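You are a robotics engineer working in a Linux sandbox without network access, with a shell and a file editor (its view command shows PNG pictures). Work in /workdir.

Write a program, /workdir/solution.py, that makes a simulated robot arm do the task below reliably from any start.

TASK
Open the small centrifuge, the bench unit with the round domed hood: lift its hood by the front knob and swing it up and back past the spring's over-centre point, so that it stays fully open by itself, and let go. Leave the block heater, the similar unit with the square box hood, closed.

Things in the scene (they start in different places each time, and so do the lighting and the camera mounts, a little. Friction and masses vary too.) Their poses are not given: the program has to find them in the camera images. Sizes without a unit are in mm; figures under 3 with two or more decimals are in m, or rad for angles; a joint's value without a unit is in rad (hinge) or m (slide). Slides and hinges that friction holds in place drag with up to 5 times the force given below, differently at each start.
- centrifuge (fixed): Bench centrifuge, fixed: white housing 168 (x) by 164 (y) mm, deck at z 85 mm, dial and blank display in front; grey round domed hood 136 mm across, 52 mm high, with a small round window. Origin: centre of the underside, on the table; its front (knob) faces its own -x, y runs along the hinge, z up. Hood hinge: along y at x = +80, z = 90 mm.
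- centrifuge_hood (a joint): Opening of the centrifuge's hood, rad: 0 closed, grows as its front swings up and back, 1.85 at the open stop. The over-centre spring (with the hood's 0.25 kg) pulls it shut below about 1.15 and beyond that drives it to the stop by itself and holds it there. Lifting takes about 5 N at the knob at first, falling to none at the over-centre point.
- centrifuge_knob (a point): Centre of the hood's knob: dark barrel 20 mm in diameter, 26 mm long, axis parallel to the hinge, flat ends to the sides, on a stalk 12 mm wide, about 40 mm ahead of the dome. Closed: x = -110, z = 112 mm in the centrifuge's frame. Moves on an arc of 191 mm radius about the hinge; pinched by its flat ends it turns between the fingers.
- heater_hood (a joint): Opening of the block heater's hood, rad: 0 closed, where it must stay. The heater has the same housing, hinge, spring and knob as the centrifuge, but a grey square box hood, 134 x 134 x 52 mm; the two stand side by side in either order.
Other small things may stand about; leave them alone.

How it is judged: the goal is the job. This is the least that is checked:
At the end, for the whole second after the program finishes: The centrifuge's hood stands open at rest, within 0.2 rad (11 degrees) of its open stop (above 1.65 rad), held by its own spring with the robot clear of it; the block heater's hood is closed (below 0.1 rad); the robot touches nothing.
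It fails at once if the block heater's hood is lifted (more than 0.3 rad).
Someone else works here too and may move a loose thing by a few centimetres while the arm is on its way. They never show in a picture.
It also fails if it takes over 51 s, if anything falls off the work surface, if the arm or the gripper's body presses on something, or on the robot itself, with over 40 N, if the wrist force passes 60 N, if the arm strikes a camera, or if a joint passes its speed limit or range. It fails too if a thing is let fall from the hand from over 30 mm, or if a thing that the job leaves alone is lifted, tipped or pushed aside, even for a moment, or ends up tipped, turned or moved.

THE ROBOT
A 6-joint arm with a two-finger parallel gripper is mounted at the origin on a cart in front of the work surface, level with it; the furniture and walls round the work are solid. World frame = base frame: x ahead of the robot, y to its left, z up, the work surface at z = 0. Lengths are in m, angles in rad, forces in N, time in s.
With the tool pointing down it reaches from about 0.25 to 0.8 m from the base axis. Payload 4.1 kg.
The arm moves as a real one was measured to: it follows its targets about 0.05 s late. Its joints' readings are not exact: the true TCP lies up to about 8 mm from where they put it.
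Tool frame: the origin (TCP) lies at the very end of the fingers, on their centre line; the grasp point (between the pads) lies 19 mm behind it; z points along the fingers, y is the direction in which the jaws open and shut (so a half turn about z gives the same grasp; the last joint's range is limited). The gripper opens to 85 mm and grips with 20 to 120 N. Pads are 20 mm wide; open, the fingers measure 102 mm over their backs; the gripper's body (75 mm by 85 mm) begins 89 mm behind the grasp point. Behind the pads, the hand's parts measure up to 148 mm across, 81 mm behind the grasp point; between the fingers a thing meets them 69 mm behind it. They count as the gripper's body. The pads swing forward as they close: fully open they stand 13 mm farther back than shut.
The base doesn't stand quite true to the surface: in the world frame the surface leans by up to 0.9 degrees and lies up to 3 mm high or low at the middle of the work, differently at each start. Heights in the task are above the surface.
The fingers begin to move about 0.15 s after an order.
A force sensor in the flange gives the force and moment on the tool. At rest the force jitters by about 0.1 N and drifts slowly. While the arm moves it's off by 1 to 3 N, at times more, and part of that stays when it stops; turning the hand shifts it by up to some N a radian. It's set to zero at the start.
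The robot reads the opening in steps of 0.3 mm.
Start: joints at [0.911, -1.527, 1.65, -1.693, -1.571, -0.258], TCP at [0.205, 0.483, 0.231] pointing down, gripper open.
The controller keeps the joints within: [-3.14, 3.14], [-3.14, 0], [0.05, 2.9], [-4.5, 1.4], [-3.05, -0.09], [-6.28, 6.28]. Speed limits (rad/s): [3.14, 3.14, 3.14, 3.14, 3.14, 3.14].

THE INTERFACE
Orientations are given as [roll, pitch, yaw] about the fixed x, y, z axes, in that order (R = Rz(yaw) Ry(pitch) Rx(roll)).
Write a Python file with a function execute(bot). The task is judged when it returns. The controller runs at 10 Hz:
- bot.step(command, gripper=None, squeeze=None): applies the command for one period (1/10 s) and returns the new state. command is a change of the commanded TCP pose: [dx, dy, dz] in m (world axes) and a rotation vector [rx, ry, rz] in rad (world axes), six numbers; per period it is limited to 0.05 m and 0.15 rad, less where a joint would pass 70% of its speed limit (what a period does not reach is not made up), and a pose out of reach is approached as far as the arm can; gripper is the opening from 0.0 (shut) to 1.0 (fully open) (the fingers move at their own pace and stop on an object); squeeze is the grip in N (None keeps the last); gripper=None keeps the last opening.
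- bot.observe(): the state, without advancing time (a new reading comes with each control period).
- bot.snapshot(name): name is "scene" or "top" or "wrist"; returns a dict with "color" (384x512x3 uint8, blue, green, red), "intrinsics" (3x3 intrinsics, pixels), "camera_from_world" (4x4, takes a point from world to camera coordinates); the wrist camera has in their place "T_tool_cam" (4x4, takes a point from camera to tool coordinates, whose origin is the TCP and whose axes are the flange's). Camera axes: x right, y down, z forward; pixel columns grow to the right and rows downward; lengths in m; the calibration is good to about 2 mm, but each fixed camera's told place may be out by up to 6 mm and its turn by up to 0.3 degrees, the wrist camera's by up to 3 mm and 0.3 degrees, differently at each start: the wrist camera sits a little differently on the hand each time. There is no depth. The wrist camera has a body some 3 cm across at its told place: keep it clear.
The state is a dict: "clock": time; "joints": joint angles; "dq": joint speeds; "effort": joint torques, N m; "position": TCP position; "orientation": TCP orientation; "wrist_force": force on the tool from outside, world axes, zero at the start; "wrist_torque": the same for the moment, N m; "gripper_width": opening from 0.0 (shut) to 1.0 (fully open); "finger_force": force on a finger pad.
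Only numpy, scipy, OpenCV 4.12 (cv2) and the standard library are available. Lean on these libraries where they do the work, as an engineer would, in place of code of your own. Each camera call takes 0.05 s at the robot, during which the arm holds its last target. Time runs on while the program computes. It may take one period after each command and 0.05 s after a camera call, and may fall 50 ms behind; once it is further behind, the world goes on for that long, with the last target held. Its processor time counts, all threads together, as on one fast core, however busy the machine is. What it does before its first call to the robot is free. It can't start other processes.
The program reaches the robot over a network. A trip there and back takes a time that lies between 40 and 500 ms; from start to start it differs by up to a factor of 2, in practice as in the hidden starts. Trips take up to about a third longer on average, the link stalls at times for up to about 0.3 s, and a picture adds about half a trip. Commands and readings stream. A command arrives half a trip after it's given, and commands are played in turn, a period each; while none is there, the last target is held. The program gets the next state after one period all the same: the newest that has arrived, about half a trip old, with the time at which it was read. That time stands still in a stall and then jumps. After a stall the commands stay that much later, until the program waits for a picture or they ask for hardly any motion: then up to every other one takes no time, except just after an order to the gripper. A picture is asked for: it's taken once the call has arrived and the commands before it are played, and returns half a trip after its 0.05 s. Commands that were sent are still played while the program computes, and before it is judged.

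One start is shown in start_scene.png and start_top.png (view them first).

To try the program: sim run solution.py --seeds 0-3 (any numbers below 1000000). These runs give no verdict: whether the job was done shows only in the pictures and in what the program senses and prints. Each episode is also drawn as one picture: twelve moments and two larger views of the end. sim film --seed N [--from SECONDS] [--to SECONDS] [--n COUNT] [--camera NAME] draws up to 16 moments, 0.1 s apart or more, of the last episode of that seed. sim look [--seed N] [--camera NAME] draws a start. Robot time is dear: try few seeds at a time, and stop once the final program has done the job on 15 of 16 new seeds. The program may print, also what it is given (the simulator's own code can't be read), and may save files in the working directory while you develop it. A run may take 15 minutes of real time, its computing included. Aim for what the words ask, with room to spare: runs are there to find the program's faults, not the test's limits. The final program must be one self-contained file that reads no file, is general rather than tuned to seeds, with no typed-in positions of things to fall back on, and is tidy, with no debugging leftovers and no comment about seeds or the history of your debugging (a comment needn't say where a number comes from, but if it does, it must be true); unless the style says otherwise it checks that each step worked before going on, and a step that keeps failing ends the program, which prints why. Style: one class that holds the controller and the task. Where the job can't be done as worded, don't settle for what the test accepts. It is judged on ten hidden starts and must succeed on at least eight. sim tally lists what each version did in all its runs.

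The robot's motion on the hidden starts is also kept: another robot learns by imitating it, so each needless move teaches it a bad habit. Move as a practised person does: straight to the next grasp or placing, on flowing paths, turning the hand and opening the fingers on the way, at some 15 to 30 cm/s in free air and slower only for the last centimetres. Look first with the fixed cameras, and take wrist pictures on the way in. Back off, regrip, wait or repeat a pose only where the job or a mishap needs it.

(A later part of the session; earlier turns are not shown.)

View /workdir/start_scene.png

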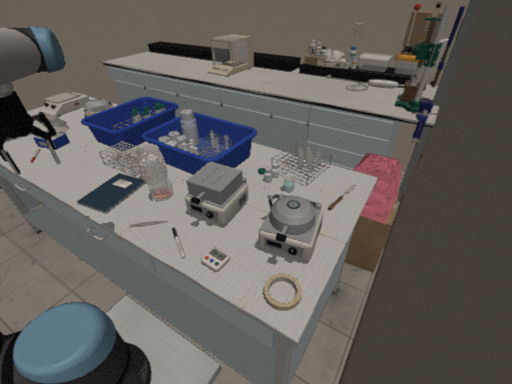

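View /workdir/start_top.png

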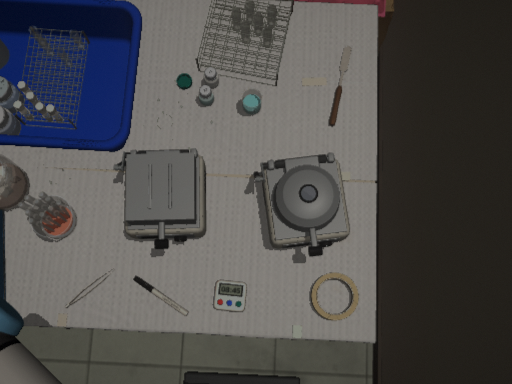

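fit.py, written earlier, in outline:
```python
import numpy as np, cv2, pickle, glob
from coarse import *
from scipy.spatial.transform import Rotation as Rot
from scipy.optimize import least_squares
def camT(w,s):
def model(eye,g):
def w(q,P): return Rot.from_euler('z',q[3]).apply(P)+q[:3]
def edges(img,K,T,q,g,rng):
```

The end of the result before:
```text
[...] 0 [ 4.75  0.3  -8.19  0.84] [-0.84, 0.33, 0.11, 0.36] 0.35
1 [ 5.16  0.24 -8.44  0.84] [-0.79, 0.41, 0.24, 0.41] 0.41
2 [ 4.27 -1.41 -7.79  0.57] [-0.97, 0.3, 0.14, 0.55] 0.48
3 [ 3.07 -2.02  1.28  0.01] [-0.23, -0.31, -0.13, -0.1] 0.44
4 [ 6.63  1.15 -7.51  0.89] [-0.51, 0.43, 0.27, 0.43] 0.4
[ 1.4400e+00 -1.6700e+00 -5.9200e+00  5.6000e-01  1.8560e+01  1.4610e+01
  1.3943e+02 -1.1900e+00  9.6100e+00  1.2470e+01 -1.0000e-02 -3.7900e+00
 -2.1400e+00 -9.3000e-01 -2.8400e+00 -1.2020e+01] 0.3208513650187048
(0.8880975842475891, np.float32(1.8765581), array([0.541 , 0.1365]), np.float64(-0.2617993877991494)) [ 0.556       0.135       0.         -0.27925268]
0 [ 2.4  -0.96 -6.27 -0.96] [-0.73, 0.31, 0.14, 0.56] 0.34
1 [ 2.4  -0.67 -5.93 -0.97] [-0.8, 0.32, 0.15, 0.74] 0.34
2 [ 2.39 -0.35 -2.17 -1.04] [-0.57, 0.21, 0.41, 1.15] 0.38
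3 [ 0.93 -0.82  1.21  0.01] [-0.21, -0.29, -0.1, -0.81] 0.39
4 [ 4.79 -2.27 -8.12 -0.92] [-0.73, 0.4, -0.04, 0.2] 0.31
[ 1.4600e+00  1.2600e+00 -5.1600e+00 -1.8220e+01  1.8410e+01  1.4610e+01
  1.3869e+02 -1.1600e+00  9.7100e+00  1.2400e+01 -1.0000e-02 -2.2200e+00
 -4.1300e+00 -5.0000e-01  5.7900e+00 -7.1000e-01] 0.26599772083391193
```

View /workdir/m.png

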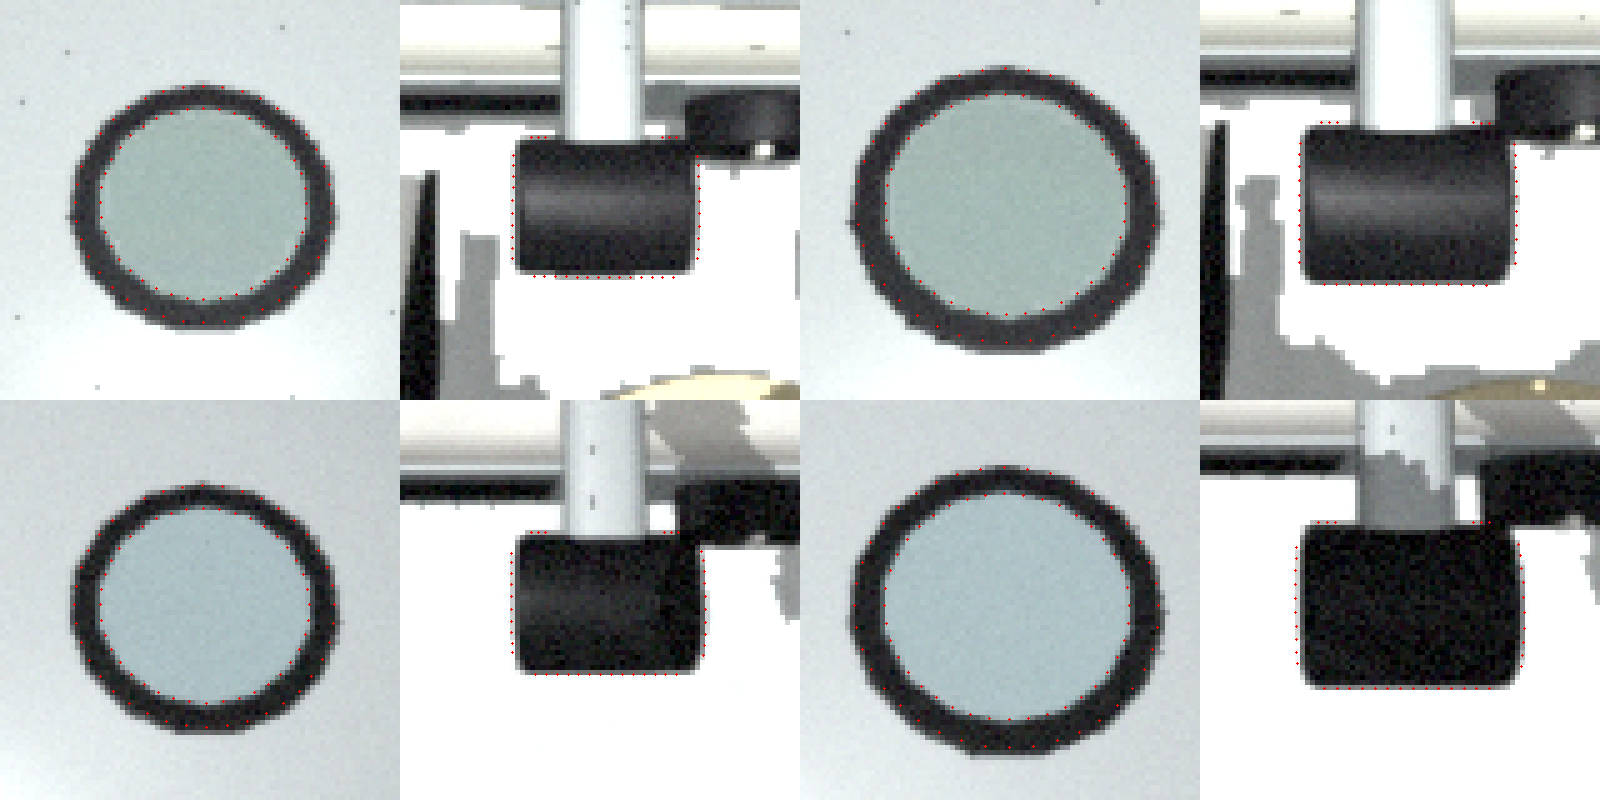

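```bash
cd /workdir; cat > fit2.py <<'E'
from fit import *
import fit
m0=fit.model
def model(eye,g):
    P,N,G=m0(eye,g[:6]); P[G==1,2]+=g[6]; return P,N,G
fit.model=model
g=np.array([.0185,.0146,.139,-.001,.0097,.0125,.001]); D=[];X=[]
for f in sorted(glob.glob('d/views*')):
    d=pickle.load(open(f,'rb')); V=[(cv2.cvtColor(x[0]['color'],6).astype(np.float32),x[0]['intrinsics'],camT(x[0],x[1])) for x in d['w']]
    o=coarse(dict(color=d['w'][0][0]['color'],intrinsics=V[0][1],camera_from_world=V[0][2]))[0]; q0=np.r_[o[2],0,o[3]]; E=[]
    for vi,(img,K,T) in enumerate(V):
        q=q0.copy()
        for rng in(8,6,4,3):
            eye,e,n,G=edges(img,K,T,q,g,rng); P=model(eye,g)[0]; m=G<2 if vi==3 else G>=0
            q=least_squares(lambda x:np.r_[((project(K,T,w(x,P))-e)*n).sum(1)[m],(x-q0)*[30,30,100,3]],q,loss='cauchy',f_scale=rng/6,x_scale=[.001,.001,.001,.01]).x
        print((q*1000).round(1)); E.append((K,T,*edges(img,K,T,q,g,3)))
    D.append(E); X.append(np.r_[q0,np.zeros(8)])
def res(x,fix):
    out=[[x[3]*fix]]
    for E,y in zip(D,x[7:].reshape(-1,12)):
        C=np.eye(4); C[:3,3]=y[4:7]; C[:3,:3]=Rot.from_rotvec(y[7:10]).as_matrix()
        for vi,(K,T,eye,e,n,G) in enumerate(E):
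            P=Rot.from_rotvec([*y[10:],0]).apply(model(eye,x[:7])[0])
            r=((project(K,C@T,w(y,P))-e)*n).sum(1); out.append(r[G<2] if vi==3 else r)
        out+=[y[4:7]/.0015,y[7:10]/.003,y[10:]/.008]
    return np.concatenate(out)
for fix in(0,1e5):
    s=least_squares(res,np.r_[g,*X],args=(fix,),loss='soft_l1',f_scale=1,x_scale=.001); np.set_printoptions(suppress=True); print((s.x[:7]*1000).round(2),'\n',(s.x[7:].reshape(-1,12)*1000).round(1),s.cost)
E
python3 fit2.py
```

```text
[ 531.9 -131.6   -3.8   66.1]
[ 532.3 -131.7   -4.3   65.8]
[ 532.6 -133.1   -4.7   64. ]
[ 532.  -133.    -1.3   46.9]
[ 530.6 -131.    -2.    66.5]
[ 543.2  135.8   -1.8 -279. ]
[ 543.3  136.    -1.9 -278.6]
[ 5.443e+02  1.360e+02  2.000e-01 -2.775e+02]
[ 543.4  136.    -1.5 -256.4]
[ 542.6  135.6   -2.3 -279.5]
[ 18.53  14.6  138.66  -1.05   9.69  12.45   1.  ] 
 [[ 529.7 -133.3   -5.2   53.6   -0.    -3.    -1.6    0.3   -2.5  -12.
     1.9   -3.4]
 [ 542.9  138.    -4.9 -279.    -0.    -1.3   -3.2   -0.2    6.3   -0.5
     2.     2.9]] 97.55991943461589
[ 18.55  14.61 137.08  -0.     9.71  12.52   1.04] 
 [[ 533.3 -133.3   -1.7   54.    -0.    -1.2    0.9   -0.3   -2.6  -12.
     0.9  -22.6]
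 [ 546.   137.2   -1.5 -278.3   -0.     0.1   -0.7   -1.2    6.7   -0.3
     1.9  -16.2]] 109.62292765621763
```

```bash
cd /workdir; cat > solution.py <<'E'
"""Open the centrifuge's hood by its knob and leave it standing open.

The top camera finds the centrifuge by the dark ring round its window, which the
block heater lacks. A wrist picture on the way in refines the pose. The hand then
pinches the knob's flat ends, carries it round the hinge and lets go at the stop.

Lengths are in m, angles in rad, forces in N. A unit's pose is [x, y, z, yaw].
"""
import cv2
import numpy as np
from scipy import ndimage
from scipy.optimize import least_squares
from scipy.spatial.transform import Rotation


class StepFailed(Exception):
    """A step of the job did not have its effect."""


class HoodOpener:
    # The centrifuge, in its own frame.
    HINGE = np.array([0.080, 0.0, 0.090])
    KNOB = np.array([-0.110, 0.0, 0.112])
    KNOB_LENGTH = 0.026
    OPEN_STOP = 1.85
    OPEN_ENOUGH = 1.70
    # Outlines as the wrist camera sees them.
    RING = np.array([-0.001, 0.0, 0.1387])
    RING_OUTER, RING_INNER, GLASS_RISE = 0.0185, 0.0146, 0.001
    KNOB_RADIUS, KNOB_HALF = 0.0097, 0.0125

    # The hand.
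    PERIOD = 0.1
    STROKE = 0.085
    PAD_DEPTH = 0.019
    TILT = np.radians(20)
    VIEW_POINT = np.array([-0.120, 0.0, 0.185])
    VIEW_GAP, APPROACH_GAP, RELEASE_GAP = 0.065, 0.046, 0.060
    SQUEEZE = 20.0
    RELEASE_ANGLE = 1.78
    FORCE_LIMIT = 35.0
    ATTEMPTS = 3

    def __init__(self, bot):
        self.bot = bot
        self.state = bot.observe()
        self.position = np.array(self.state["position"], float)
        self.rotation = Rotation.from_euler("xyz", self.state["orientation"])
        self.free_force = np.zeros(3)
        self.unit = None

    # ---------------------------------------------------------------- geometry

    @staticmethod
    def to_world(unit, points):
        return Rotation.from_euler("z", unit[3]).apply(points) + unit[:3]

    def knob_at(self, angle):
        """The knob's centre in the unit's frame at a hood angle."""
        return self.HINGE + Rotation.from_euler("y", angle).apply(self.KNOB - self.HINGE)

    def hand_rotation(self):
        """Jaws along the hinge, fingers pointing down and a little towards the unit."""
        return Rotation.from_euler("xyz", [np.pi, -self.TILT, self.unit[3]])

    def grip_position(self, angle):
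        """The TCP position that has the knob between the pads at a hood angle."""
        return (self.to_world(self.unit, self.knob_at(angle))
                + self.hand_rotation().apply([0, 0, self.PAD_DEPTH]))

    # ------------------------------------------------------------------ vision

    def look(self, name):
        """Take a picture; return it in grey with its 3x4 projection and the camera's place."""
        shot = self.bot.snapshot(name)
        self.state = self.bot.observe()
        if name == "wrist":
            tool = np.eye(4)
            tool[:3, :3] = self.rotation.as_matrix()
            tool[:3, 3] = self.position
            camera_from_world = np.linalg.inv(tool @ shot["T_tool_cam"])
        else:
            camera_from_world = shot["camera_from_world"]
        return {"grey": cv2.cvtColor(shot["color"], cv2.COLOR_BGR2GRAY).astype(np.float32),
                "projection": shot["intrinsics"] @ camera_from_world[:3],
                "eye": np.linalg.inv(camera_from_world)[:3, 3]}

    @staticmethod
    def project(view, points):
        rays = points @ view["projection"][:, :3].T + view["projection"][:, 3]
        return rays[..., :2] / rays[..., 2:]

    @staticmethod
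    def sample(view, pixels):
        return ndimage.map_coordinates(view["grey"], [pixels[..., 1], pixels[..., 0]],
                                       order=1, mode="nearest")

    def find_ring(self, view, centre, reach):
        """Match the window's dark ring in a plan view within reach of centre; return x, y."""
        cell, margin = 0.0015, 17
        size = 2 * (int(reach / cell) + margin) + 1
        corner = np.asarray(centre) - cell * (size // 2)
        plane = np.array([[cell, 0, corner[0]], [0, cell, corner[1]],
                          [0, 0, self.RING[2]], [0, 0, 1]])
        plan = cv2.warpPerspective(np.log(view["grey"] + 8), view["projection"] @ plane,
                                   (size, size), flags=cv2.INTER_LINEAR | cv2.WARP_INVERSE_MAP)
        radius = cell * np.hypot(*np.mgrid[-margin:margin + 1, -margin:margin + 1])
        middle = (self.RING_OUTER + self.RING_INNER) / 2
        template = -np.exp(-((radius - middle) / 0.002) ** 2) - 0.3 * (radius < middle)
        scores = cv2.matchTemplate(plan, template.astype(np.float32), cv2.TM_CCOEFF_NORMED)
        _, score, _, best = cv2.minMaxLoc(scores)
        if score < 0.72:
            raise StepFailed(f"the centrifuge's window is not in sight (match {score:.2f})")
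        return corner + cell * (np.array(best) + margin)

    def find_knob(self, view, places):
        """Of the places (unit pose, hood angle), the index of the one that shows a dark knob."""
        inside = [(a, b, 0) for a in (-0.006, -0.002, 0.002, 0.006)
                  for b in (-0.010, -0.005, 0, 0.005, 0.010)]
        around = ([(a, b, 0) for a in (-0.006, 0, 0.006) for b in (-0.018, 0.018)]
                  + [(-0.016, b, 0) for b in (-0.008, 0, 0.008)]
                  + [(0.016, b, 0) for b in (-0.003, 0, 0.003)])
        pattern = np.array(inside + around)
        points = np.array([self.to_world(unit, self.knob_at(angle) + pattern)
                           for unit, angle in places])
        tone = np.log(self.sample(view, self.project(view, points)) + 8)
        contrast = tone[:, len(inside):].mean(1) - tone[:, :len(inside)].mean(1)
        if contrast.max() < 0.5:
            raise StepFailed(f"the knob is not in sight (contrast {contrast.max():.2f})")
        return contrast.argmax()

    def find_unit(self, view, centre, reach, yaws):
        """Rough pose of the closed centrifuge from its window and its knob."""
        x, y = self.find_ring(view, centre, reach)
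        units = [np.array([x, y, 0.0, yaw]) for yaw in yaws]
        return units[self.find_knob(view, [(unit, 0.0) for unit in units])]

    def outline(self, eye):
        """Edge points of ring and knob seen from eye (unit frame), with dark-to-light normals."""
        turn = np.linspace(0, 2 * np.pi, 24, endpoint=False)
        radial = np.column_stack([np.cos(turn), np.sin(turn), np.zeros_like(turn)])
        points = [self.RING + self.RING_OUTER * radial,
                  self.RING + self.RING_INNER * radial + [0, 0, self.GLASS_RISE]]
        normals = [radial, -radial]
        ring_count = 2 * len(turn)

        def round_barrel(angles):
            return np.column_stack([np.cos(angles), np.zeros_like(angles), np.sin(angles)])

        axis = np.array([0.0, 1.0, 0.0])
        sight = eye - self.KNOB
        facing = np.arctan2(sight[2], sight[0])
        limb = np.arccos(self.KNOB_RADIUS / np.hypot(sight[0], sight[2]))
        beside_stalk = np.array([-0.0105, -0.0095, -0.0085, 0.0085, 0.0095, 0.0105])
        for angle, along in ((facing + limb, np.linspace(-0.01, 0.01, 14)),
                             (facing - limb, beside_stalk)):
            outward = round_barrel(np.full(len(along), angle))
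            points.append(self.KNOB + self.KNOB_RADIUS * outward + np.outer(along, axis))
            normals.append(outward)
        for side in (-1, 1):
            end_visible = side * sight[1] > self.KNOB_HALF
            rim = round_barrel(facing + np.pi * end_visible + np.linspace(-0.8, 0.8, 10))
            points.append(self.KNOB + self.KNOB_RADIUS * rim + side * self.KNOB_HALF * axis)
            normals.append(np.tile(side * axis, (len(rim), 1)))
        return np.vstack(points), np.vstack(normals), ring_count

    def fit_unit(self, view, rough):
        """Refine a pose by fitting the outlines of ring and knob to the picture's edges."""
        eye = Rotation.from_euler("z", -rough[3]).apply(view["eye"] - rough[:3])
        points, normals, ring_count = self.outline(eye)
        unit = rough
        for span in (8.0, 5.0, 3.0):
            pixels = self.project(view, self.to_world(unit, points))
            across = self.project(view, self.to_world(unit, points + 0.001 * normals)) - pixels
            across /= np.linalg.norm(across, axis=1, keepdims=True)
            offsets = np.arange(-span, span + 0.1, 0.2)
            profiles = self.sample(view, pixels[:, None] + offsets[:, None] * across[:, None])
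            slopes = ndimage.gaussian_filter1d(profiles, 4, axis=1, order=1, mode="nearest")
            edges = pixels + offsets[slopes.argmax(1), None] * across

            def misfit(pose):
                return ((self.project(view, self.to_world(pose, points)) - edges) * across).sum(1)

            unit = least_squares(misfit, unit, loss="cauchy", f_scale=span / 5,
                                 x_scale=[0.001, 0.001, 0.003, 0.01], max_nfev=12).x
        fits = np.abs(misfit(unit)) < 1.5
        if min(fits[:ring_count].mean(), fits[ring_count:].mean()) < 0.55 or abs(unit[2]) > 0.02:
            raise StepFailed("window and knob do not fit the wrist picture")
        return unit

    # ------------------------------------------------------------------ motion

    def command(self, position, rotation=None, gap=None):
        """Spend one period moving the target pose, and the fingers if a gap is given."""
        rotation = self.rotation if rotation is None else rotation
        change = np.r_[position - self.position, (rotation * self.rotation.inv()).as_rotvec()]
        self.state = self.bot.step(change, None if gap is None else gap / self.STROKE,
                                   self.SQUEEZE)
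        self.position, self.rotation = np.array(position), rotation

    def progress(self, length, speed, rise, fall):
        """Share of a path done after each period, with smooth ramps of the given durations."""
        duration = max(length / speed + (rise + fall) / 2, rise + fall)
        times = (np.arange(np.ceil(duration / self.PERIOD)) + 0.5) * self.PERIOD
        ramp = np.minimum(times / rise, (len(times) * self.PERIOD - times) / fall).clip(0, 1)
        pace = np.sin(ramp * np.pi / 2) ** 2
        return np.cumsum(pace) / pace.sum()

    def move(self, goal, speed, rise, fall, gap=None):
        """Go straight to goal, turning the hand to face the unit on the way."""
        start, first = self.position, self.rotation
        turn = (self.hand_rotation() * first.inv()).as_rotvec()
        length = max(np.linalg.norm(goal - start), 0.3 * np.linalg.norm(turn))
        for share in self.progress(length, speed, rise, fall):
            self.command(start + share * (goal - start),
                         Rotation.from_rotvec(share * turn) * first, gap)

    def gap(self):
        return self.state["gripper_width"] * self.STROKE

    def load(self):
        return self.state["wrist_force"] - self.free_force

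    # -------------------------------------------------------------------- task

    def approach(self):
        """Find the centrifuge and bring the open fingers round its knob."""
        self.unit = self.find_unit(self.look("top"), (0.55, 0.0), 0.35,
                                   np.radians(np.arange(-60, 61)))
        self.move(self.to_world(self.unit, self.VIEW_POINT), 0.28, 0.5, 0.6, self.VIEW_GAP)
        view = self.look("wrist")
        rough = self.find_unit(view, self.unit[:2], 0.04,
                               self.unit[3] + np.radians(np.arange(-8, 8.1, 0.5)))
        self.unit = self.fit_unit(view, rough)
        self.free_force = np.array(self.state["wrist_force"])
        self.move(self.grip_position(0.0), 0.18, 0.3, 0.6, self.APPROACH_GAP)

    def pinch(self):
        for _ in range(12):
            self.command(self.position, gap=0.0)

    def swing(self):
        radius = np.linalg.norm(self.KNOB - self.HINGE)
        for share in self.progress(radius * self.RELEASE_ANGLE, 0.10, 0.6, 0.7):
            self.command(self.grip_position(share * self.RELEASE_ANGLE))
            if np.linalg.norm(self.load()) > self.FORCE_LIMIT:
                break

    def let_go(self):
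        for _ in range(10):
            self.command(self.position, gap=self.RELEASE_GAP)
        self.move(self.position + self.rotation.apply([0, 0, -0.07]), 0.18, 0.4, 0.4)
        self.look("wrist")

    def run(self):
        self.approach()
        self.pinch()
        self.swing()
        self.let_go()


def execute(bot):
    HoodOpener(bot).run()
E
cat > hook.py <<'E'

import pickle, time
class Spy:
    def __init__(s,b): s.b=b; s.log=[]; s.shots=[]; s.o=None
    def observe(s): return s.b.observe()
    def snapshot(s,n):
        r=s.b.snapshot(n); s.shots.append((n,r,s.b.observe(),s.o.position,s.o.rotation.as_matrix(),s.o.unit)); return r
    def step(s,c,g=None,q=None):
        import sys
        f=sys._getframe(2); nm=f.f_code.co_name
        r=s.b.step(c,g,q); s.log.append((nm,s.o.position+c[:3],g,r,s.o.unit.copy())); return r
def execute(bot):
    spy=Spy(bot); o=spy.o=Opener(spy)
    try: o.run()
    finally:
        name='d/run_%d.pkl'%(time.time()*1000); print(name,o.unit); pickle.dump((spy.log,spy.shots),open(name,'wb'))
Opener=HoodOpener
E
cat > show.py <<'E'
import sys,pickle,numpy as np
from scipy.spatial.transform import Rotation as R
np.set_printoptions(suppress=True,precision=1,linewidth=200,floatmode='fixed',sign=' ')
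for f in sys.argv[1:]:
    log,shots=pickle.load(open(f,'rb')); print(f,[(s[0],round(s[2]['clock'],2)) for s in shots])
    i0=[i for i,l in enumerate(log) if l[0]=='pinch'][0]; f0=shots[1][2]['wrist_force']
    for nm,p,g,s,u in log[i0-4:]:
        U=R.from_euler('z',-u[3]); k=U.apply(s['position']-R.from_euler('xyz',s['orientation']).apply([0,0,.019])-u[:3])-[.08,0,.09]
        a=np.arctan2(k[2],-k[0]); F=U.apply(s['wrist_force']-f0)
        print('%-7s t%.2f lag%5.1f ang %.2f r %.1f y %.1f'%(nm,s['clock'],1e3*np.linalg.norm(p-s['position']),a-.1153,1e3*np.hypot(k[0],k[2]),k[1]*1e3),'F rad,lat,tan',np.array([F@[-np.cos(a),0,np.sin(a)],F[1],F@[np.sin(a),0,np.cos(a)]]),'w %.1f ff %.1f'%(s['gripper_width']*85,s['finger_force']))
E
cat solution.py hook.py > dev.py; sim run dev.py --seeds 2-3; python3 show.py d/run_*
```

```text
seed 2: ran (12.3 s)
  peaks (forces smoothed over 0.04 s; joint_speed as a share of its limit): {'wrist_N': 11.06, 'joint_speed': 0.17}
  printed:
    d/run_1799213256809.pkl [ 0.54340268  0.13587846 -0.00123225 -0.27950489]
seed 3: ran (12.97 s)
  peaks (forces smoothed over 0.04 s; joint_speed as a share of its limit): {'wrist_N': 22.26, 'joint_speed': 0.32}
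  printed:
    d/run_1799213257154.pkl [ 0.53229189 -0.13194352 -0.00386051  0.06534453]
seed 2 drawn, picture: /workdir/pics/film_7_2.png
seed 3 drawn, picture: /workdir/pics/film_7_3.png
2 run
d/run_1799213256809.pkl [('top', 0.23), ('wrist', 2.61), ('wrist', 10.96)]
move    t3.31 lag 15.6 ang 0.12 r 196.3 y 0.8 F rad,lat,tan [-0.7 -1.6  2.0] w 46.0 ff 0.0
move    t3.40 lag 10.7 ang 0.07 r 193.7 y 0.4 F rad,lat,tan [-0.3 -0.3  1.3] w 46.0 ff 0.0
move    t3.50 lag  5.0 ang 0.03 r 192.2 y 0.1 F rad,lat,tan [-0.1 -0.8  1.7] w 46.0 ff 0.0
move    t3.60 lag  1.2 ang 0.01 r 191.5 y -0.0 F rad,lat,tan [-0.2 -0.5  2.0] w 46.0 ff 0.0
pinch   t3.71 lag  0.1 ang -0.00 r 191.3 y -0.0 F rad,lat,tan [ 0.0 -0.2  1.7] w 46.0 ff 0.0
pinch   t3.80 lag  0.0 ang -0.00 r 191.3 y -0.0 F rad,lat,tan [-0.3 -0.4  1.9] w 46.0 ff 0.0
pinch   t3.91 lag  0.0 ang -0.00 r 191.3 y 0.0 F rad,lat,tan [-0.4 -0.6  1.5] w 39.0 ff 0.0
pinch   t4.00 lag  0.2 ang 0.00 r 191.3 y 0.1 F rad,lat,tan [  4.5  13.9   6.7] w 25.4 ff 9.0
pinch   t4.11 lag  0.5 ang 0.00 r 191.4 y 0.4 F rad,lat,tan [ 2.9  3.4  4.4] w 24.7 ff 24.1
pinch   t4.19 lag  0.5 ang 0.00 r 191.4 y 0.4 F rad,lat,tan [ 2.8  3.1  4.4] w 24.7 ff 24.1
pinch   t4.28 lag  0.5 ang 0.00 r 191.4 y 0.4 F rad,lat,tan [ 2.6  3.0  4.5] w 24.7 ff 24.1
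pinch   t4.40 lag  0.5 ang 0.00 r 191.4 y 0.4 F rad,lat,tan [ 2.7  3.1  4.0] w 24.7 ff 24.1
pinch   t4.50 lag  0.5 ang 0.00 r 191.4 y 0.4 F rad,lat,tan [ 2.7  3.3  4.4] w 24.7 ff 24.1
pinch   t4.61 lag  0.5 ang 0.00 r 191.4 y 0.4 F rad,lat,tan [ 2.8  2.8  4.4] w 24.7 ff 24.1
pinch   t4.70 lag  0.5 ang 0.00 r 191.4 y 0.4 F rad,lat,tan [ 2.9  2.9  4.4] w 24.7 ff 24.1
pinch   t4.81 lag  0.5 ang 0.00 r 191.4 y 0.4 F rad,lat,tan [ 2.8  3.4  3.9] w 24.7 ff 24.1
swing   t4.90 lag  0.5 ang 0.00 r 191.4 y 0.4 F rad,lat,tan [ 3.0  3.0  4.1] w 24.7 ff 24.1
swing   t4.99 lag  1.5 ang 0.00 r 191.4 y 0.4 F rad,lat,tan [ 1.2  3.6  2.5] w 24.7 ff 24.0
swing   t5.10 lag  4.5 ang 0.00 r 191.4 y 0.4 F rad,lat,tan [-5.2  5.0 -3.8] w 24.7 ff 23.2
swing   t5.20 lag  8.2 ang 0.02 r 191.4 y 0.4 F rad,lat,tan [-6.3  6.0 -5.6] w 24.7 ff 22.9
swing   t5.29 lag 12.1 ang 0.04 r 191.4 y 0.4 F rad,lat,tan [-6.0  6.5 -5.9] w 24.7 ff 22.9
swing   t5.40 lag 13.9 ang 0.08 r 191.4 y 0.3 F rad,lat,tan [-5.9  6.3 -5.4] w 24.7 ff 22.8
swing   t5.50 lag 14.7 ang 0.13 r 191.3 y 0.3 F rad,lat,tan [-5.8  4.5 -5.9] w 24.7 ff 22.8
swing   t5.59 lag 15.6 ang 0.18 r 191.3 y 0.3 F rad,lat,tan [-5.7  5.4 -5.6] w 24.7 ff 22.7
swing   t5.70 lag 14.8 ang 0.23 r 191.3 y 0.3 F rad,lat,tan [-7.5  4.3 -4.5] w 24.7 ff 22.6
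swing   t5.80 lag 14.9 ang 0.28 r 191.3 y 0.2 F rad,lat,tan [-6.8  3.8 -5.0] w 24.7 ff 22.6
swing   t5.90 lag 15.0 ang 0.33 r 191.3 y 0.2 F rad,lat,tan [-5.6  3.1 -4.8] w 24.7 ff 22.6
swing   t6.00 lag 15.1 ang 0.39 r 191.2 y 0.2 F rad,lat,tan [-4.5  2.5 -5.0] w 24.7 ff 22.6
swing   t6.10 lag 15.2 ang 0.44 r 191.2 y 0.2 F rad,lat,tan [-2.7  2.4 -5.1] w 24.7 ff 22.7
swing   t6.20 lag 15.2 ang 0.49 r 191.2 y 0.1 F rad,lat,tan [-1.9  2.0 -4.4] w 24.7 ff 22.8
swing   t6.29 lag 16.0 ang 0.54 r 191.2 y 0.1 F rad,lat,tan [ 0.2  0.4 -4.1] w 24.7 ff 23.0
swing   t6.40 lag 15.2 ang 0.59 r 191.2 y 0.1 F rad,lat,tan [ 1.0 -0.2 -4.7] w 24.7 ff 23.0
swing   t6.50 lag 15.1 ang 0.64 r 191.2 y 0.1 F rad,lat,tan [ 1.9 -1.0 -4.2] w 24.7 ff 23.1
swing   t6.60 lag 15.0 ang 0.70 r 191.2 y 0.1 F rad,lat,tan [ 2.9 -1.9 -4.4] w 24.7 ff 23.2
swing   t6.70 lag 14.9 ang 0.75 r 191.2 y 0.1 F rad,lat,tan [ 2.6 -0.6 -3.6] w 24.7 ff 23.3
swing   t6.80 lag 14.8 ang 0.80 r 191.2 y 0.0 F rad,lat,tan [ 3.2 -0.4 -2.5] w 24.7 ff 23.4
swing   t6.90 lag 14.7 ang 0.85 r 191.3 y 0.0 F rad,lat,tan [ 5.3 -1.8 -3.3] w 24.7 ff 23.5
swing   t7.00 lag 14.6 ang 0.90 r 191.3 y 0.0 F rad,lat,tan [ 5.1 -1.9 -2.2] w 24.7 ff 23.5
swing   t7.10 lag 14.5 ang 0.96 r 191.3 y 0.0 F rad,lat,tan [ 6.2 -1.8 -2.8] w 24.7 ff 23.6
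swing   t7.20 lag 14.4 ang 1.01 r 191.4 y 0.0 F rad,lat,tan [ 6.3 -2.3 -2.6] w 24.7 ff 23.7
swing   t7.30 lag 14.3 ang 1.06 r 191.5 y -0.0 F rad,lat,tan [ 6.6 -2.2 -1.6] w 24.7 ff 23.7
swing   t7.41 lag 13.4 ang 1.12 r 191.6 y -0.0 F rad,lat,tan [ 6.6 -2.6 -2.1] w 24.7 ff 23.8
swing   t7.50 lag 14.2 ang 1.16 r 191.6 y -0.0 F rad,lat,tan [ 6.6 -2.0 -1.7] w 24.7 ff 23.9
swing   t7.58 lag 15.8 ang 1.21 r 191.7 y -0.0 F rad,lat,tan [ 7.8 -2.1 -0.8] w 24.7 ff 23.9
swing   t7.69 lag 14.9 ang 1.26 r 191.8 y -0.0 F rad,lat,tan [ 7.0 -2.4 -1.8] w 24.7 ff 24.0
swing   t7.80 lag 14.0 ang 1.32 r 191.9 y -0.0 F rad,lat,tan [ 7.9 -1.9 -1.8] w 24.7 ff 24.0
swing   t7.90 lag 14.0 ang 1.37 r 192.0 y -0.0 F rad,lat,tan [ 7.8 -3.1 -2.2] w 24.7 ff 24.1
swing   t8.00 lag 14.0 ang 1.42 r 192.2 y -0.0 F rad,lat,tan [ 8.9 -1.6 -0.5] w 24.7 ff 24.1
swing   t8.11 lag 13.2 ang 1.48 r 192.3 y -0.0 F rad,lat,tan [ 9.8 -1.0  0.3] w 24.7 ff 24.2
swing   t8.20 lag 14.0 ang 1.53 r 192.4 y 0.0 F rad,lat,tan [ 9.0 -1.1 -0.1] w 24.7 ff 24.2
swing   t8.31 lag 13.1 ang 1.58 r 192.5 y 0.0 F rad,lat,tan [ 8.2  0.0 -0.5] w 24.7 ff 24.3
swing   t8.40 lag 12.9 ang 1.63 r 192.6 y 0.0 F rad,lat,tan [ 9.6 -0.1  0.5] w 24.7 ff 24.3
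swing   t8.50 lag 10.8 ang 1.68 r 192.7 y 0.1 F rad,lat,tan [ 9.6 -0.9  0.8] w 24.7 ff 24.4
swing   t8.60 lag  8.0 ang 1.72 r 192.8 y 0.1 F rad,lat,tan [ 9.7  0.1  1.1] w 24.7 ff 24.4
swing   t8.70 lag  5.0 ang 1.75 r 192.9 y 0.1 F rad,lat,tan [ 10.3   0.3   0.6] w 24.7 ff 24.4
swing   t8.81 lag  2.5 ang 1.77 r 193.0 y 0.1 F rad,lat,tan [11.4 -0.4  1.3] w 24.7 ff 24.5
swing   t8.91 lag  1.8 ang 1.78 r 193.0 y 0.1 F rad,lat,tan [ 11.1   0.7   0.7] w 24.7 ff 24.5
let_go  t8.99 lag  1.8 ang 1.78 r 193.0 y 0.1 F rad,lat,tan [ 11.0   0.8   0.6] w 24.7 ff 24.5
let_go  t9.10 lag  1.8 ang 1.78 r 193.0 y 0.1 F rad,lat,tan [ 10.7   0.7   1.3] w 24.7 ff 24.5
let_go  t9.20 lag  0.8 ang 1.78 r 192.1 y 0.0 F rad,lat,tan [-0.3 -0.1  0.1] w 30.7 ff 0.0
let_go  t9.28 lag  0.0 ang 1.78 r 191.3 y -0.0 F rad,lat,tan [ 0.8 -0.7  0.3] w 42.8 ff 0.0
let_go  t9.41 lag  0.0 ang 1.78 r 191.3 y -0.0 F rad,lat,tan [ 0.8 -0.5 -0.2] w 59.6 ff 0.0
let_go  t9.50 lag  0.0 ang 1.78 r 191.3 y -0.0 F rad,lat,tan [ 0.8 -0.1  0.3] w 59.9 ff 0.0
let_go  t9.60 lag  0.0 ang 1.78 r 191.3 y 0.0 F rad,lat,tan [ 0.9 -0.6  0.1] w 59.9 ff 0.0
let_go  t9.62 lag  0.0 ang 1.78 r 191.3 y -0.0 F rad,lat,tan [ 0.7 -0.4  0.1] w 59.9 ff 0.0
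let_go  t9.80 lag  0.0 ang 1.78 r 191.3 y 0.0 F rad,lat,tan [ 1.1 -0.5  0.2] w 59.9 ff 0.0
let_go  t9.89 lag  0.0 ang 1.78 r 191.3 y -0.0 F rad,lat,tan [ 0.8 -0.3 -0.0] w 59.9 ff 0.0
move    t10.01 lag  0.7 ang 1.78 r 191.3 y -0.0 F rad,lat,tan [ 0.9 -0.5  0.1] w 59.9 ff 0.0
move    t10.10 lag  6.1 ang 1.78 r 191.3 y 0.0 F rad,lat,tan [ 0.5 -0.4 -0.0] w 59.9 ff 0.0
move    t10.20 lag 17.6 ang 1.78 r 191.7 y 0.0 F rad,lat,tan [ 0.7 -0.8  0.3] w 59.9 ff 0.0
move    t10.30 lag 30.2 ang 1.76 r 195.0 y -0.0 F rad,lat,tan [-0.2 -0.6  1.8] w 59.9 ff 0.0
move    t10.39 lag 37.5 ang 1.74 r 202.6 y -0.1 F rad,lat,tan [ 0.7 -0.3 -0.2] w 59.9 ff 0.0
move    t10.49 lag 34.0 ang 1.69 r 215.4 y -0.0 F rad,lat,tan [ 0.1 -1.0 -0.2] w 59.9 ff 0.0
move    t10.60 lag 20.9 ang 1.65 r 231.1 y 0.0 F rad,lat,tan [ 0.8 -0.4 -0.2] w 59.9 ff 0.0
move    t10.70 lag  8.3 ang 1.62 r 242.7 y 0.0 F rad,lat,tan [ 1.1  1.3  0.5] w 59.9 ff 0.0
d/run_1799213257154.pkl [('top', 0.13), ('wrist', 3.31), ('wrist', 11.62)]
move    t4.03 lag 13.9 ang 0.11 r 198.3 y -2.6 F rad,lat,tan [-0.7 -1.0 -0.4] w 46.0 ff 0.0
move    t4.12 lag  8.6 ang 0.06 r 194.5 y -1.2 F rad,lat,tan [-0.9 -0.4 -1.4] w 46.0 ff 0.0
move    t4.22 lag  4.7 ang 0.03 r 192.6 y -0.5 F rad,lat,tan [-1.2 -0.3  0.4] w 46.0 ff 0.0
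move    t4.32 lag  1.1 ang 0.01 r 191.6 y -0.1 F rad,lat,tan [-0.2 -0.5 -0.1] w 46.0 ff 0.0
pinch   t4.42 lag  0.1 ang -0.00 r 191.3 y 0.0 F rad,lat,tan [ 0.6 -0.4  0.3] w 46.0 ff 0.0
pinch   t4.53 lag  0.0 ang -0.00 r 191.3 y 0.0 F rad,lat,tan [ 0.7 -0.9  0.8] w 46.0 ff 0.0
pinch   t4.62 lag  0.0 ang -0.00 r 191.3 y -0.0 F rad,lat,tan [ 0.7 -0.5  0.3] w 37.6 ff 0.0
pinch   t4.72 lag  0.4 ang 0.00 r 191.3 y -0.3 F rad,lat,tan [11.1 -5.3  8.5] w 24.7 ff 24.3
pinch   t4.83 lag  0.5 ang 0.00 r 191.4 y -0.4 F rad,lat,tan [ 5.2 -2.7  4.0] w 24.7 ff 23.9
pinch   t4.92 lag  0.5 ang 0.00 r 191.4 y -0.4 F rad,lat,tan [ 5.3 -2.8  3.6] w 24.7 ff 23.9
pinch   t5.03 lag  0.5 ang 0.00 r 191.4 y -0.4 F rad,lat,tan [ 5.1 -2.7  3.6] w 24.7 ff 23.9
pinch   t5.12 lag  0.5 ang 0.00 r 191.4 y -0.4 F rad,lat,tan [ 5.0 -2.7  4.0] w 24.7 ff 23.9
pinch   t5.22 lag  0.5 ang 0.00 r 191.4 y -0.4 F rad,lat,tan [ 5.4 -2.5  3.5] w 24.7 ff 23.9
pinch   t5.33 lag  0.5 ang 0.00 r 191.4 y -0.4 F rad,lat,tan [ 4.9 -2.6  3.7] w 24.7 ff 23.9
pinch   t5.42 lag  0.5 ang 0.00 r 191.4 y -0.4 F rad,lat,tan [ 5.2 -2.8  3.6] w 24.7 ff 23.9
pinch   t5.53 lag  0.5 ang 0.00 r 191.4 y -0.4 F rad,lat,tan [ 4.7 -2.9  3.8] w 24.7 ff 23.9
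swing   t5.62 lag  0.4 ang 0.00 r 191.4 y -0.4 F rad,lat,tan [ 5.0 -2.7  3.5] w 24.7 ff 23.9
swing   t5.72 lag  1.4 ang 0.00 r 191.4 y -0.4 F rad,lat,tan [ 1.9 -4.5  1.0] w 24.7 ff 23.6
swing   t5.82 lag  4.3 ang 0.01 r 191.4 y -0.3 F rad,lat,tan [-3.5 -6.0 -4.7] w 24.7 ff 22.8
swing   t5.92 lag  7.8 ang 0.02 r 191.4 y -0.4 F rad,lat,tan [-3.7 -6.4 -7.1] w 24.7 ff 22.7
swing   t6.02 lag 11.0 ang 0.05 r 191.4 y -0.4 F rad,lat,tan [-4.2 -7.0 -7.3] w 24.7 ff 22.7
swing   t6.11 lag 13.9 ang 0.08 r 191.5 y -0.4 F rad,lat,tan [-3.7 -7.8 -6.0] w 24.7 ff 22.7
swing   t6.22 lag 13.0 ang 0.14 r 191.5 y -0.5 F rad,lat,tan [-2.4 -8.4 -7.3] w 24.7 ff 22.6
swing   t6.33 lag 13.1 ang 0.19 r 191.5 y -0.6 F rad,lat,tan [-2.2 -8.5 -6.8] w 24.7 ff 22.6
swing   t6.41 lag 14.8 ang 0.23 r 191.5 y -0.7 F rad,lat,tan [-2.6 -8.2 -6.4] w 24.7 ff 22.7
swing   t6.52 lag 14.0 ang 0.29 r 191.6 y -0.8 F rad,lat,tan [ 0.0 -9.8 -6.9] w 24.7 ff 22.7
swing   t6.61 lag 14.9 ang 0.34 r 191.6 y -0.8 F rad,lat,tan [ 0.6 -9.4 -5.2] w 24.7 ff 22.9
swing   t6.72 lag 13.3 ang 0.39 r 191.6 y -0.9 F rad,lat,tan [ 0.9 -9.7 -6.1] w 24.7 ff 22.9
swing   t6.83 lag 13.3 ang 0.45 r 191.6 y -1.0 F rad,lat,tan [  2.5 -10.9  -6.9] w 24.7 ff 23.0
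swing   t6.92 lag 14.2 ang 0.49 r 191.6 y -1.1 F rad,lat,tan [  3.5 -11.0  -5.3] w 24.7 ff 23.2
swing   t7.03 lag 13.3 ang 0.55 r 191.7 y -1.2 F rad,lat,tan [  4.6 -12.1  -5.6] w 24.7 ff 23.3
swing   t7.12 lag 13.3 ang 0.60 r 191.7 y -1.3 F rad,lat,tan [  4.8 -11.4  -6.0] w 24.7 ff 23.5
swing   t7.22 lag 13.2 ang 0.65 r 191.7 y -1.3 F rad,lat,tan [  5.9 -11.2  -4.6] w 24.7 ff 23.6
swing   t7.32 lag 13.9 ang 0.70 r 191.7 y -1.4 F rad,lat,tan [  8.3 -11.6  -5.6] w 24.7 ff 23.7
swing   t7.41 lag 14.7 ang 0.75 r 191.8 y -1.5 F rad,lat,tan [  8.0 -11.5  -5.1] w 24.7 ff 23.9
swing   t7.53 lag 17.0 ang 0.79 r 191.8 y -1.5 F rad,lat,tan [ 10.1 -12.4  -5.1] w 24.7 ff 24.2
swing   t7.62 lag 17.1 ang 0.84 r 191.9 y -1.6 F rad,lat,tan [  8.6 -12.1  -4.1] w 24.7 ff 24.1
swing   t7.72 lag 16.9 ang 0.89 r 191.9 y -1.7 F rad,lat,tan [  9.7 -13.7  -4.1] w 24.7 ff 24.2
swing   t7.81 lag 18.5 ang 0.94 r 192.0 y -1.7 F rad,lat,tan [ 10.2 -14.7  -4.1] w 24.7 ff 24.2
swing   t7.92 lag 16.8 ang 1.00 r 192.1 y -1.8 F rad,lat,tan [ 10.7 -13.7  -3.5] w 24.7 ff 24.4
swing   t8.03 lag 16.8 ang 1.05 r 192.1 y -1.9 F rad,lat,tan [ 11.3 -13.6  -3.1] w 24.7 ff 24.5
swing   t8.12 lag 17.5 ang 1.10 r 192.2 y -1.9 F rad,lat,tan [ 10.4 -15.1  -2.5] w 24.7 ff 24.5
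swing   t8.22 lag 16.7 ang 1.15 r 192.3 y -2.0 F rad,lat,tan [  9.9 -14.2  -3.0] w 24.7 ff 24.6
swing   t8.32 lag 16.7 ang 1.20 r 192.4 y -2.0 F rad,lat,tan [ 10.3 -15.1  -2.2] w 24.7 ff 24.7
swing   t8.43 lag 16.7 ang 1.26 r 192.5 y -2.1 F rad,lat,tan [ 10.6 -16.1  -2.0] w 24.7 ff 24.8
swing   t8.52 lag 17.5 ang 1.30 r 192.7 y -2.1 F rad,lat,tan [ 10.4 -15.3  -0.6] w 24.7 ff 24.9
swing   t8.62 lag 17.5 ang 1.35 r 192.8 y -2.2 F rad,lat,tan [ 10.7 -15.1  -1.9] w 24.7 ff 25.0
swing   t8.72 lag 16.7 ang 1.41 r 192.9 y -2.2 F rad,lat,tan [ 10.6 -15.4  -0.6] w 24.7 ff 25.1
swing   t8.82 lag 17.6 ang 1.46 r 193.0 y -2.3 F rad,lat,tan [ 10.8 -15.9  -0.8] w 24.7 ff 25.2
swing   t8.92 lag 17.6 ang 1.51 r 193.2 y -2.3 F rad,lat,tan [ 11.6 -16.5  -0.7] w 24.7 ff 25.3
swing   t9.03 lag 16.8 ang 1.56 r 193.3 y -2.3 F rad,lat,tan [ 12.1 -15.8   0.5] w 24.7 ff 25.4
swing   t9.12 lag 15.8 ang 1.62 r 193.4 y -2.4 F rad,lat,tan [ 12.5 -17.0   0.2] w 24.7 ff 25.5
swing   t9.22 lag 13.6 ang 1.66 r 193.6 y -2.4 F rad,lat,tan [ 13.0 -16.1   0.1] w 24.7 ff 25.6
swing   t9.32 lag 10.4 ang 1.71 r 193.7 y -2.4 F rad,lat,tan [ 13.4 -17.2  -0.4] w 24.7 ff 25.7
swing   t9.43 lag  7.2 ang 1.74 r 193.8 y -2.4 F rad,lat,tan [ 14.2 -16.7  -0.1] w 24.7 ff 25.7
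swing   t9.53 lag  4.8 ang 1.76 r 193.9 y -2.4 F rad,lat,tan [ 15.1 -17.1   0.5] w 24.7 ff 25.8
swing   t9.62 lag  3.9 ang 1.77 r 193.9 y -2.5 F rad,lat,tan [ 14.9 -16.9   0.6] w 24.7 ff 25.8
let_go  t9.72 lag  3.7 ang 1.78 r 193.9 y -2.5 F rad,lat,tan [ 14.7 -16.7   0.6] w 24.7 ff 25.8
let_go  t9.82 lag  3.8 ang 1.78 r 194.0 y -2.5 F rad,lat,tan [ 14.6 -16.7   1.0] w 24.7 ff 25.8
let_go  t9.93 lag  3.5 ang 1.78 r 193.8 y -2.3 F rad,lat,tan [ 7.9 -7.0  2.5] w 27.2 ff 2.7
let_go  t10.01 lag  0.4 ang 1.78 r 191.5 y -0.3 F rad,lat,tan [-0.2 -0.4  0.2] w 39.0 ff 0.0
let_go  t10.12 lag  0.0 ang 1.78 r 191.3 y -0.0 F rad,lat,tan [-0.1 -0.2  0.1] w 55.4 ff 0.0
let_go  t10.22 lag  0.0 ang 1.78 r 191.3 y -0.0 F rad,lat,tan [ 0.2 -0.3  0.2] w 59.9 ff 0.0
let_go  t10.32 lag  0.0 ang 1.78 r 191.3 y -0.0 F rad,lat,tan [-0.0  0.0 -0.1] w 59.9 ff 0.0
let_go  t10.43 lag  0.0 ang 1.78 r 191.3 y -0.0 F rad,lat,tan [ 0.2 -0.5  0.1] w 59.9 ff 0.0
let_go  t10.52 lag  0.0 ang 1.78 r 191.3 y -0.0 F rad,lat,tan [ 0.2 -0.6  0.1] w 59.9 ff 0.0
let_go  t10.62 lag  0.0 ang 1.78 r 191.3 y -0.0 F rad,lat,tan [-0.1 -0.5 -0.4] w 59.9 ff 0.0
move    t10.72 lag  0.7 ang 1.78 r 191.3 y -0.0 F rad,lat,tan [-0.2 -0.3  0.4] w 59.9 ff 0.0
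move    t10.82 lag  5.9 ang 1.78 r 191.4 y -0.0 F rad,lat,tan [ 0.2 -0.2 -0.1] w 59.9 ff 0.0
move    t10.93 lag 16.1 ang 1.77 r 192.8 y 0.0 F rad,lat,tan [-0.5 -0.0  0.1] w 59.9 ff 0.0
move    t11.02 lag 26.6 ang 1.75 r 197.8 y 0.1 F rad,lat,tan [-1.3 -0.5  1.3] w 59.9 ff 0.0
move    t11.08 lag 35.2 ang 1.73 r 204.4 y 0.0 F rad,lat,tan [-2.4  0.8  1.8] w 59.9 ff 0.0
move    t11.22 lag 25.4 ang 1.67 r 222.7 y -0.0 F rad,lat,tan [ 0.3 -0.5 -0.1] w 59.9 ff 0.0
move    t11.31 lag 15.8 ang 1.64 r 235.5 y -0.1 F rad,lat,tan [-0.6  0.1  0.6] w 59.9 ff 0.0
move    t11.42 lag  4.6 ang 1.61 r 246.0 y -0.1 F rad,lat,tan [ 0.3 -0.4  0.2] w 59.9 ff 0.0
```

View /workdir/pics/film_7_3.png

View /workdir/pics/film_7_2.png

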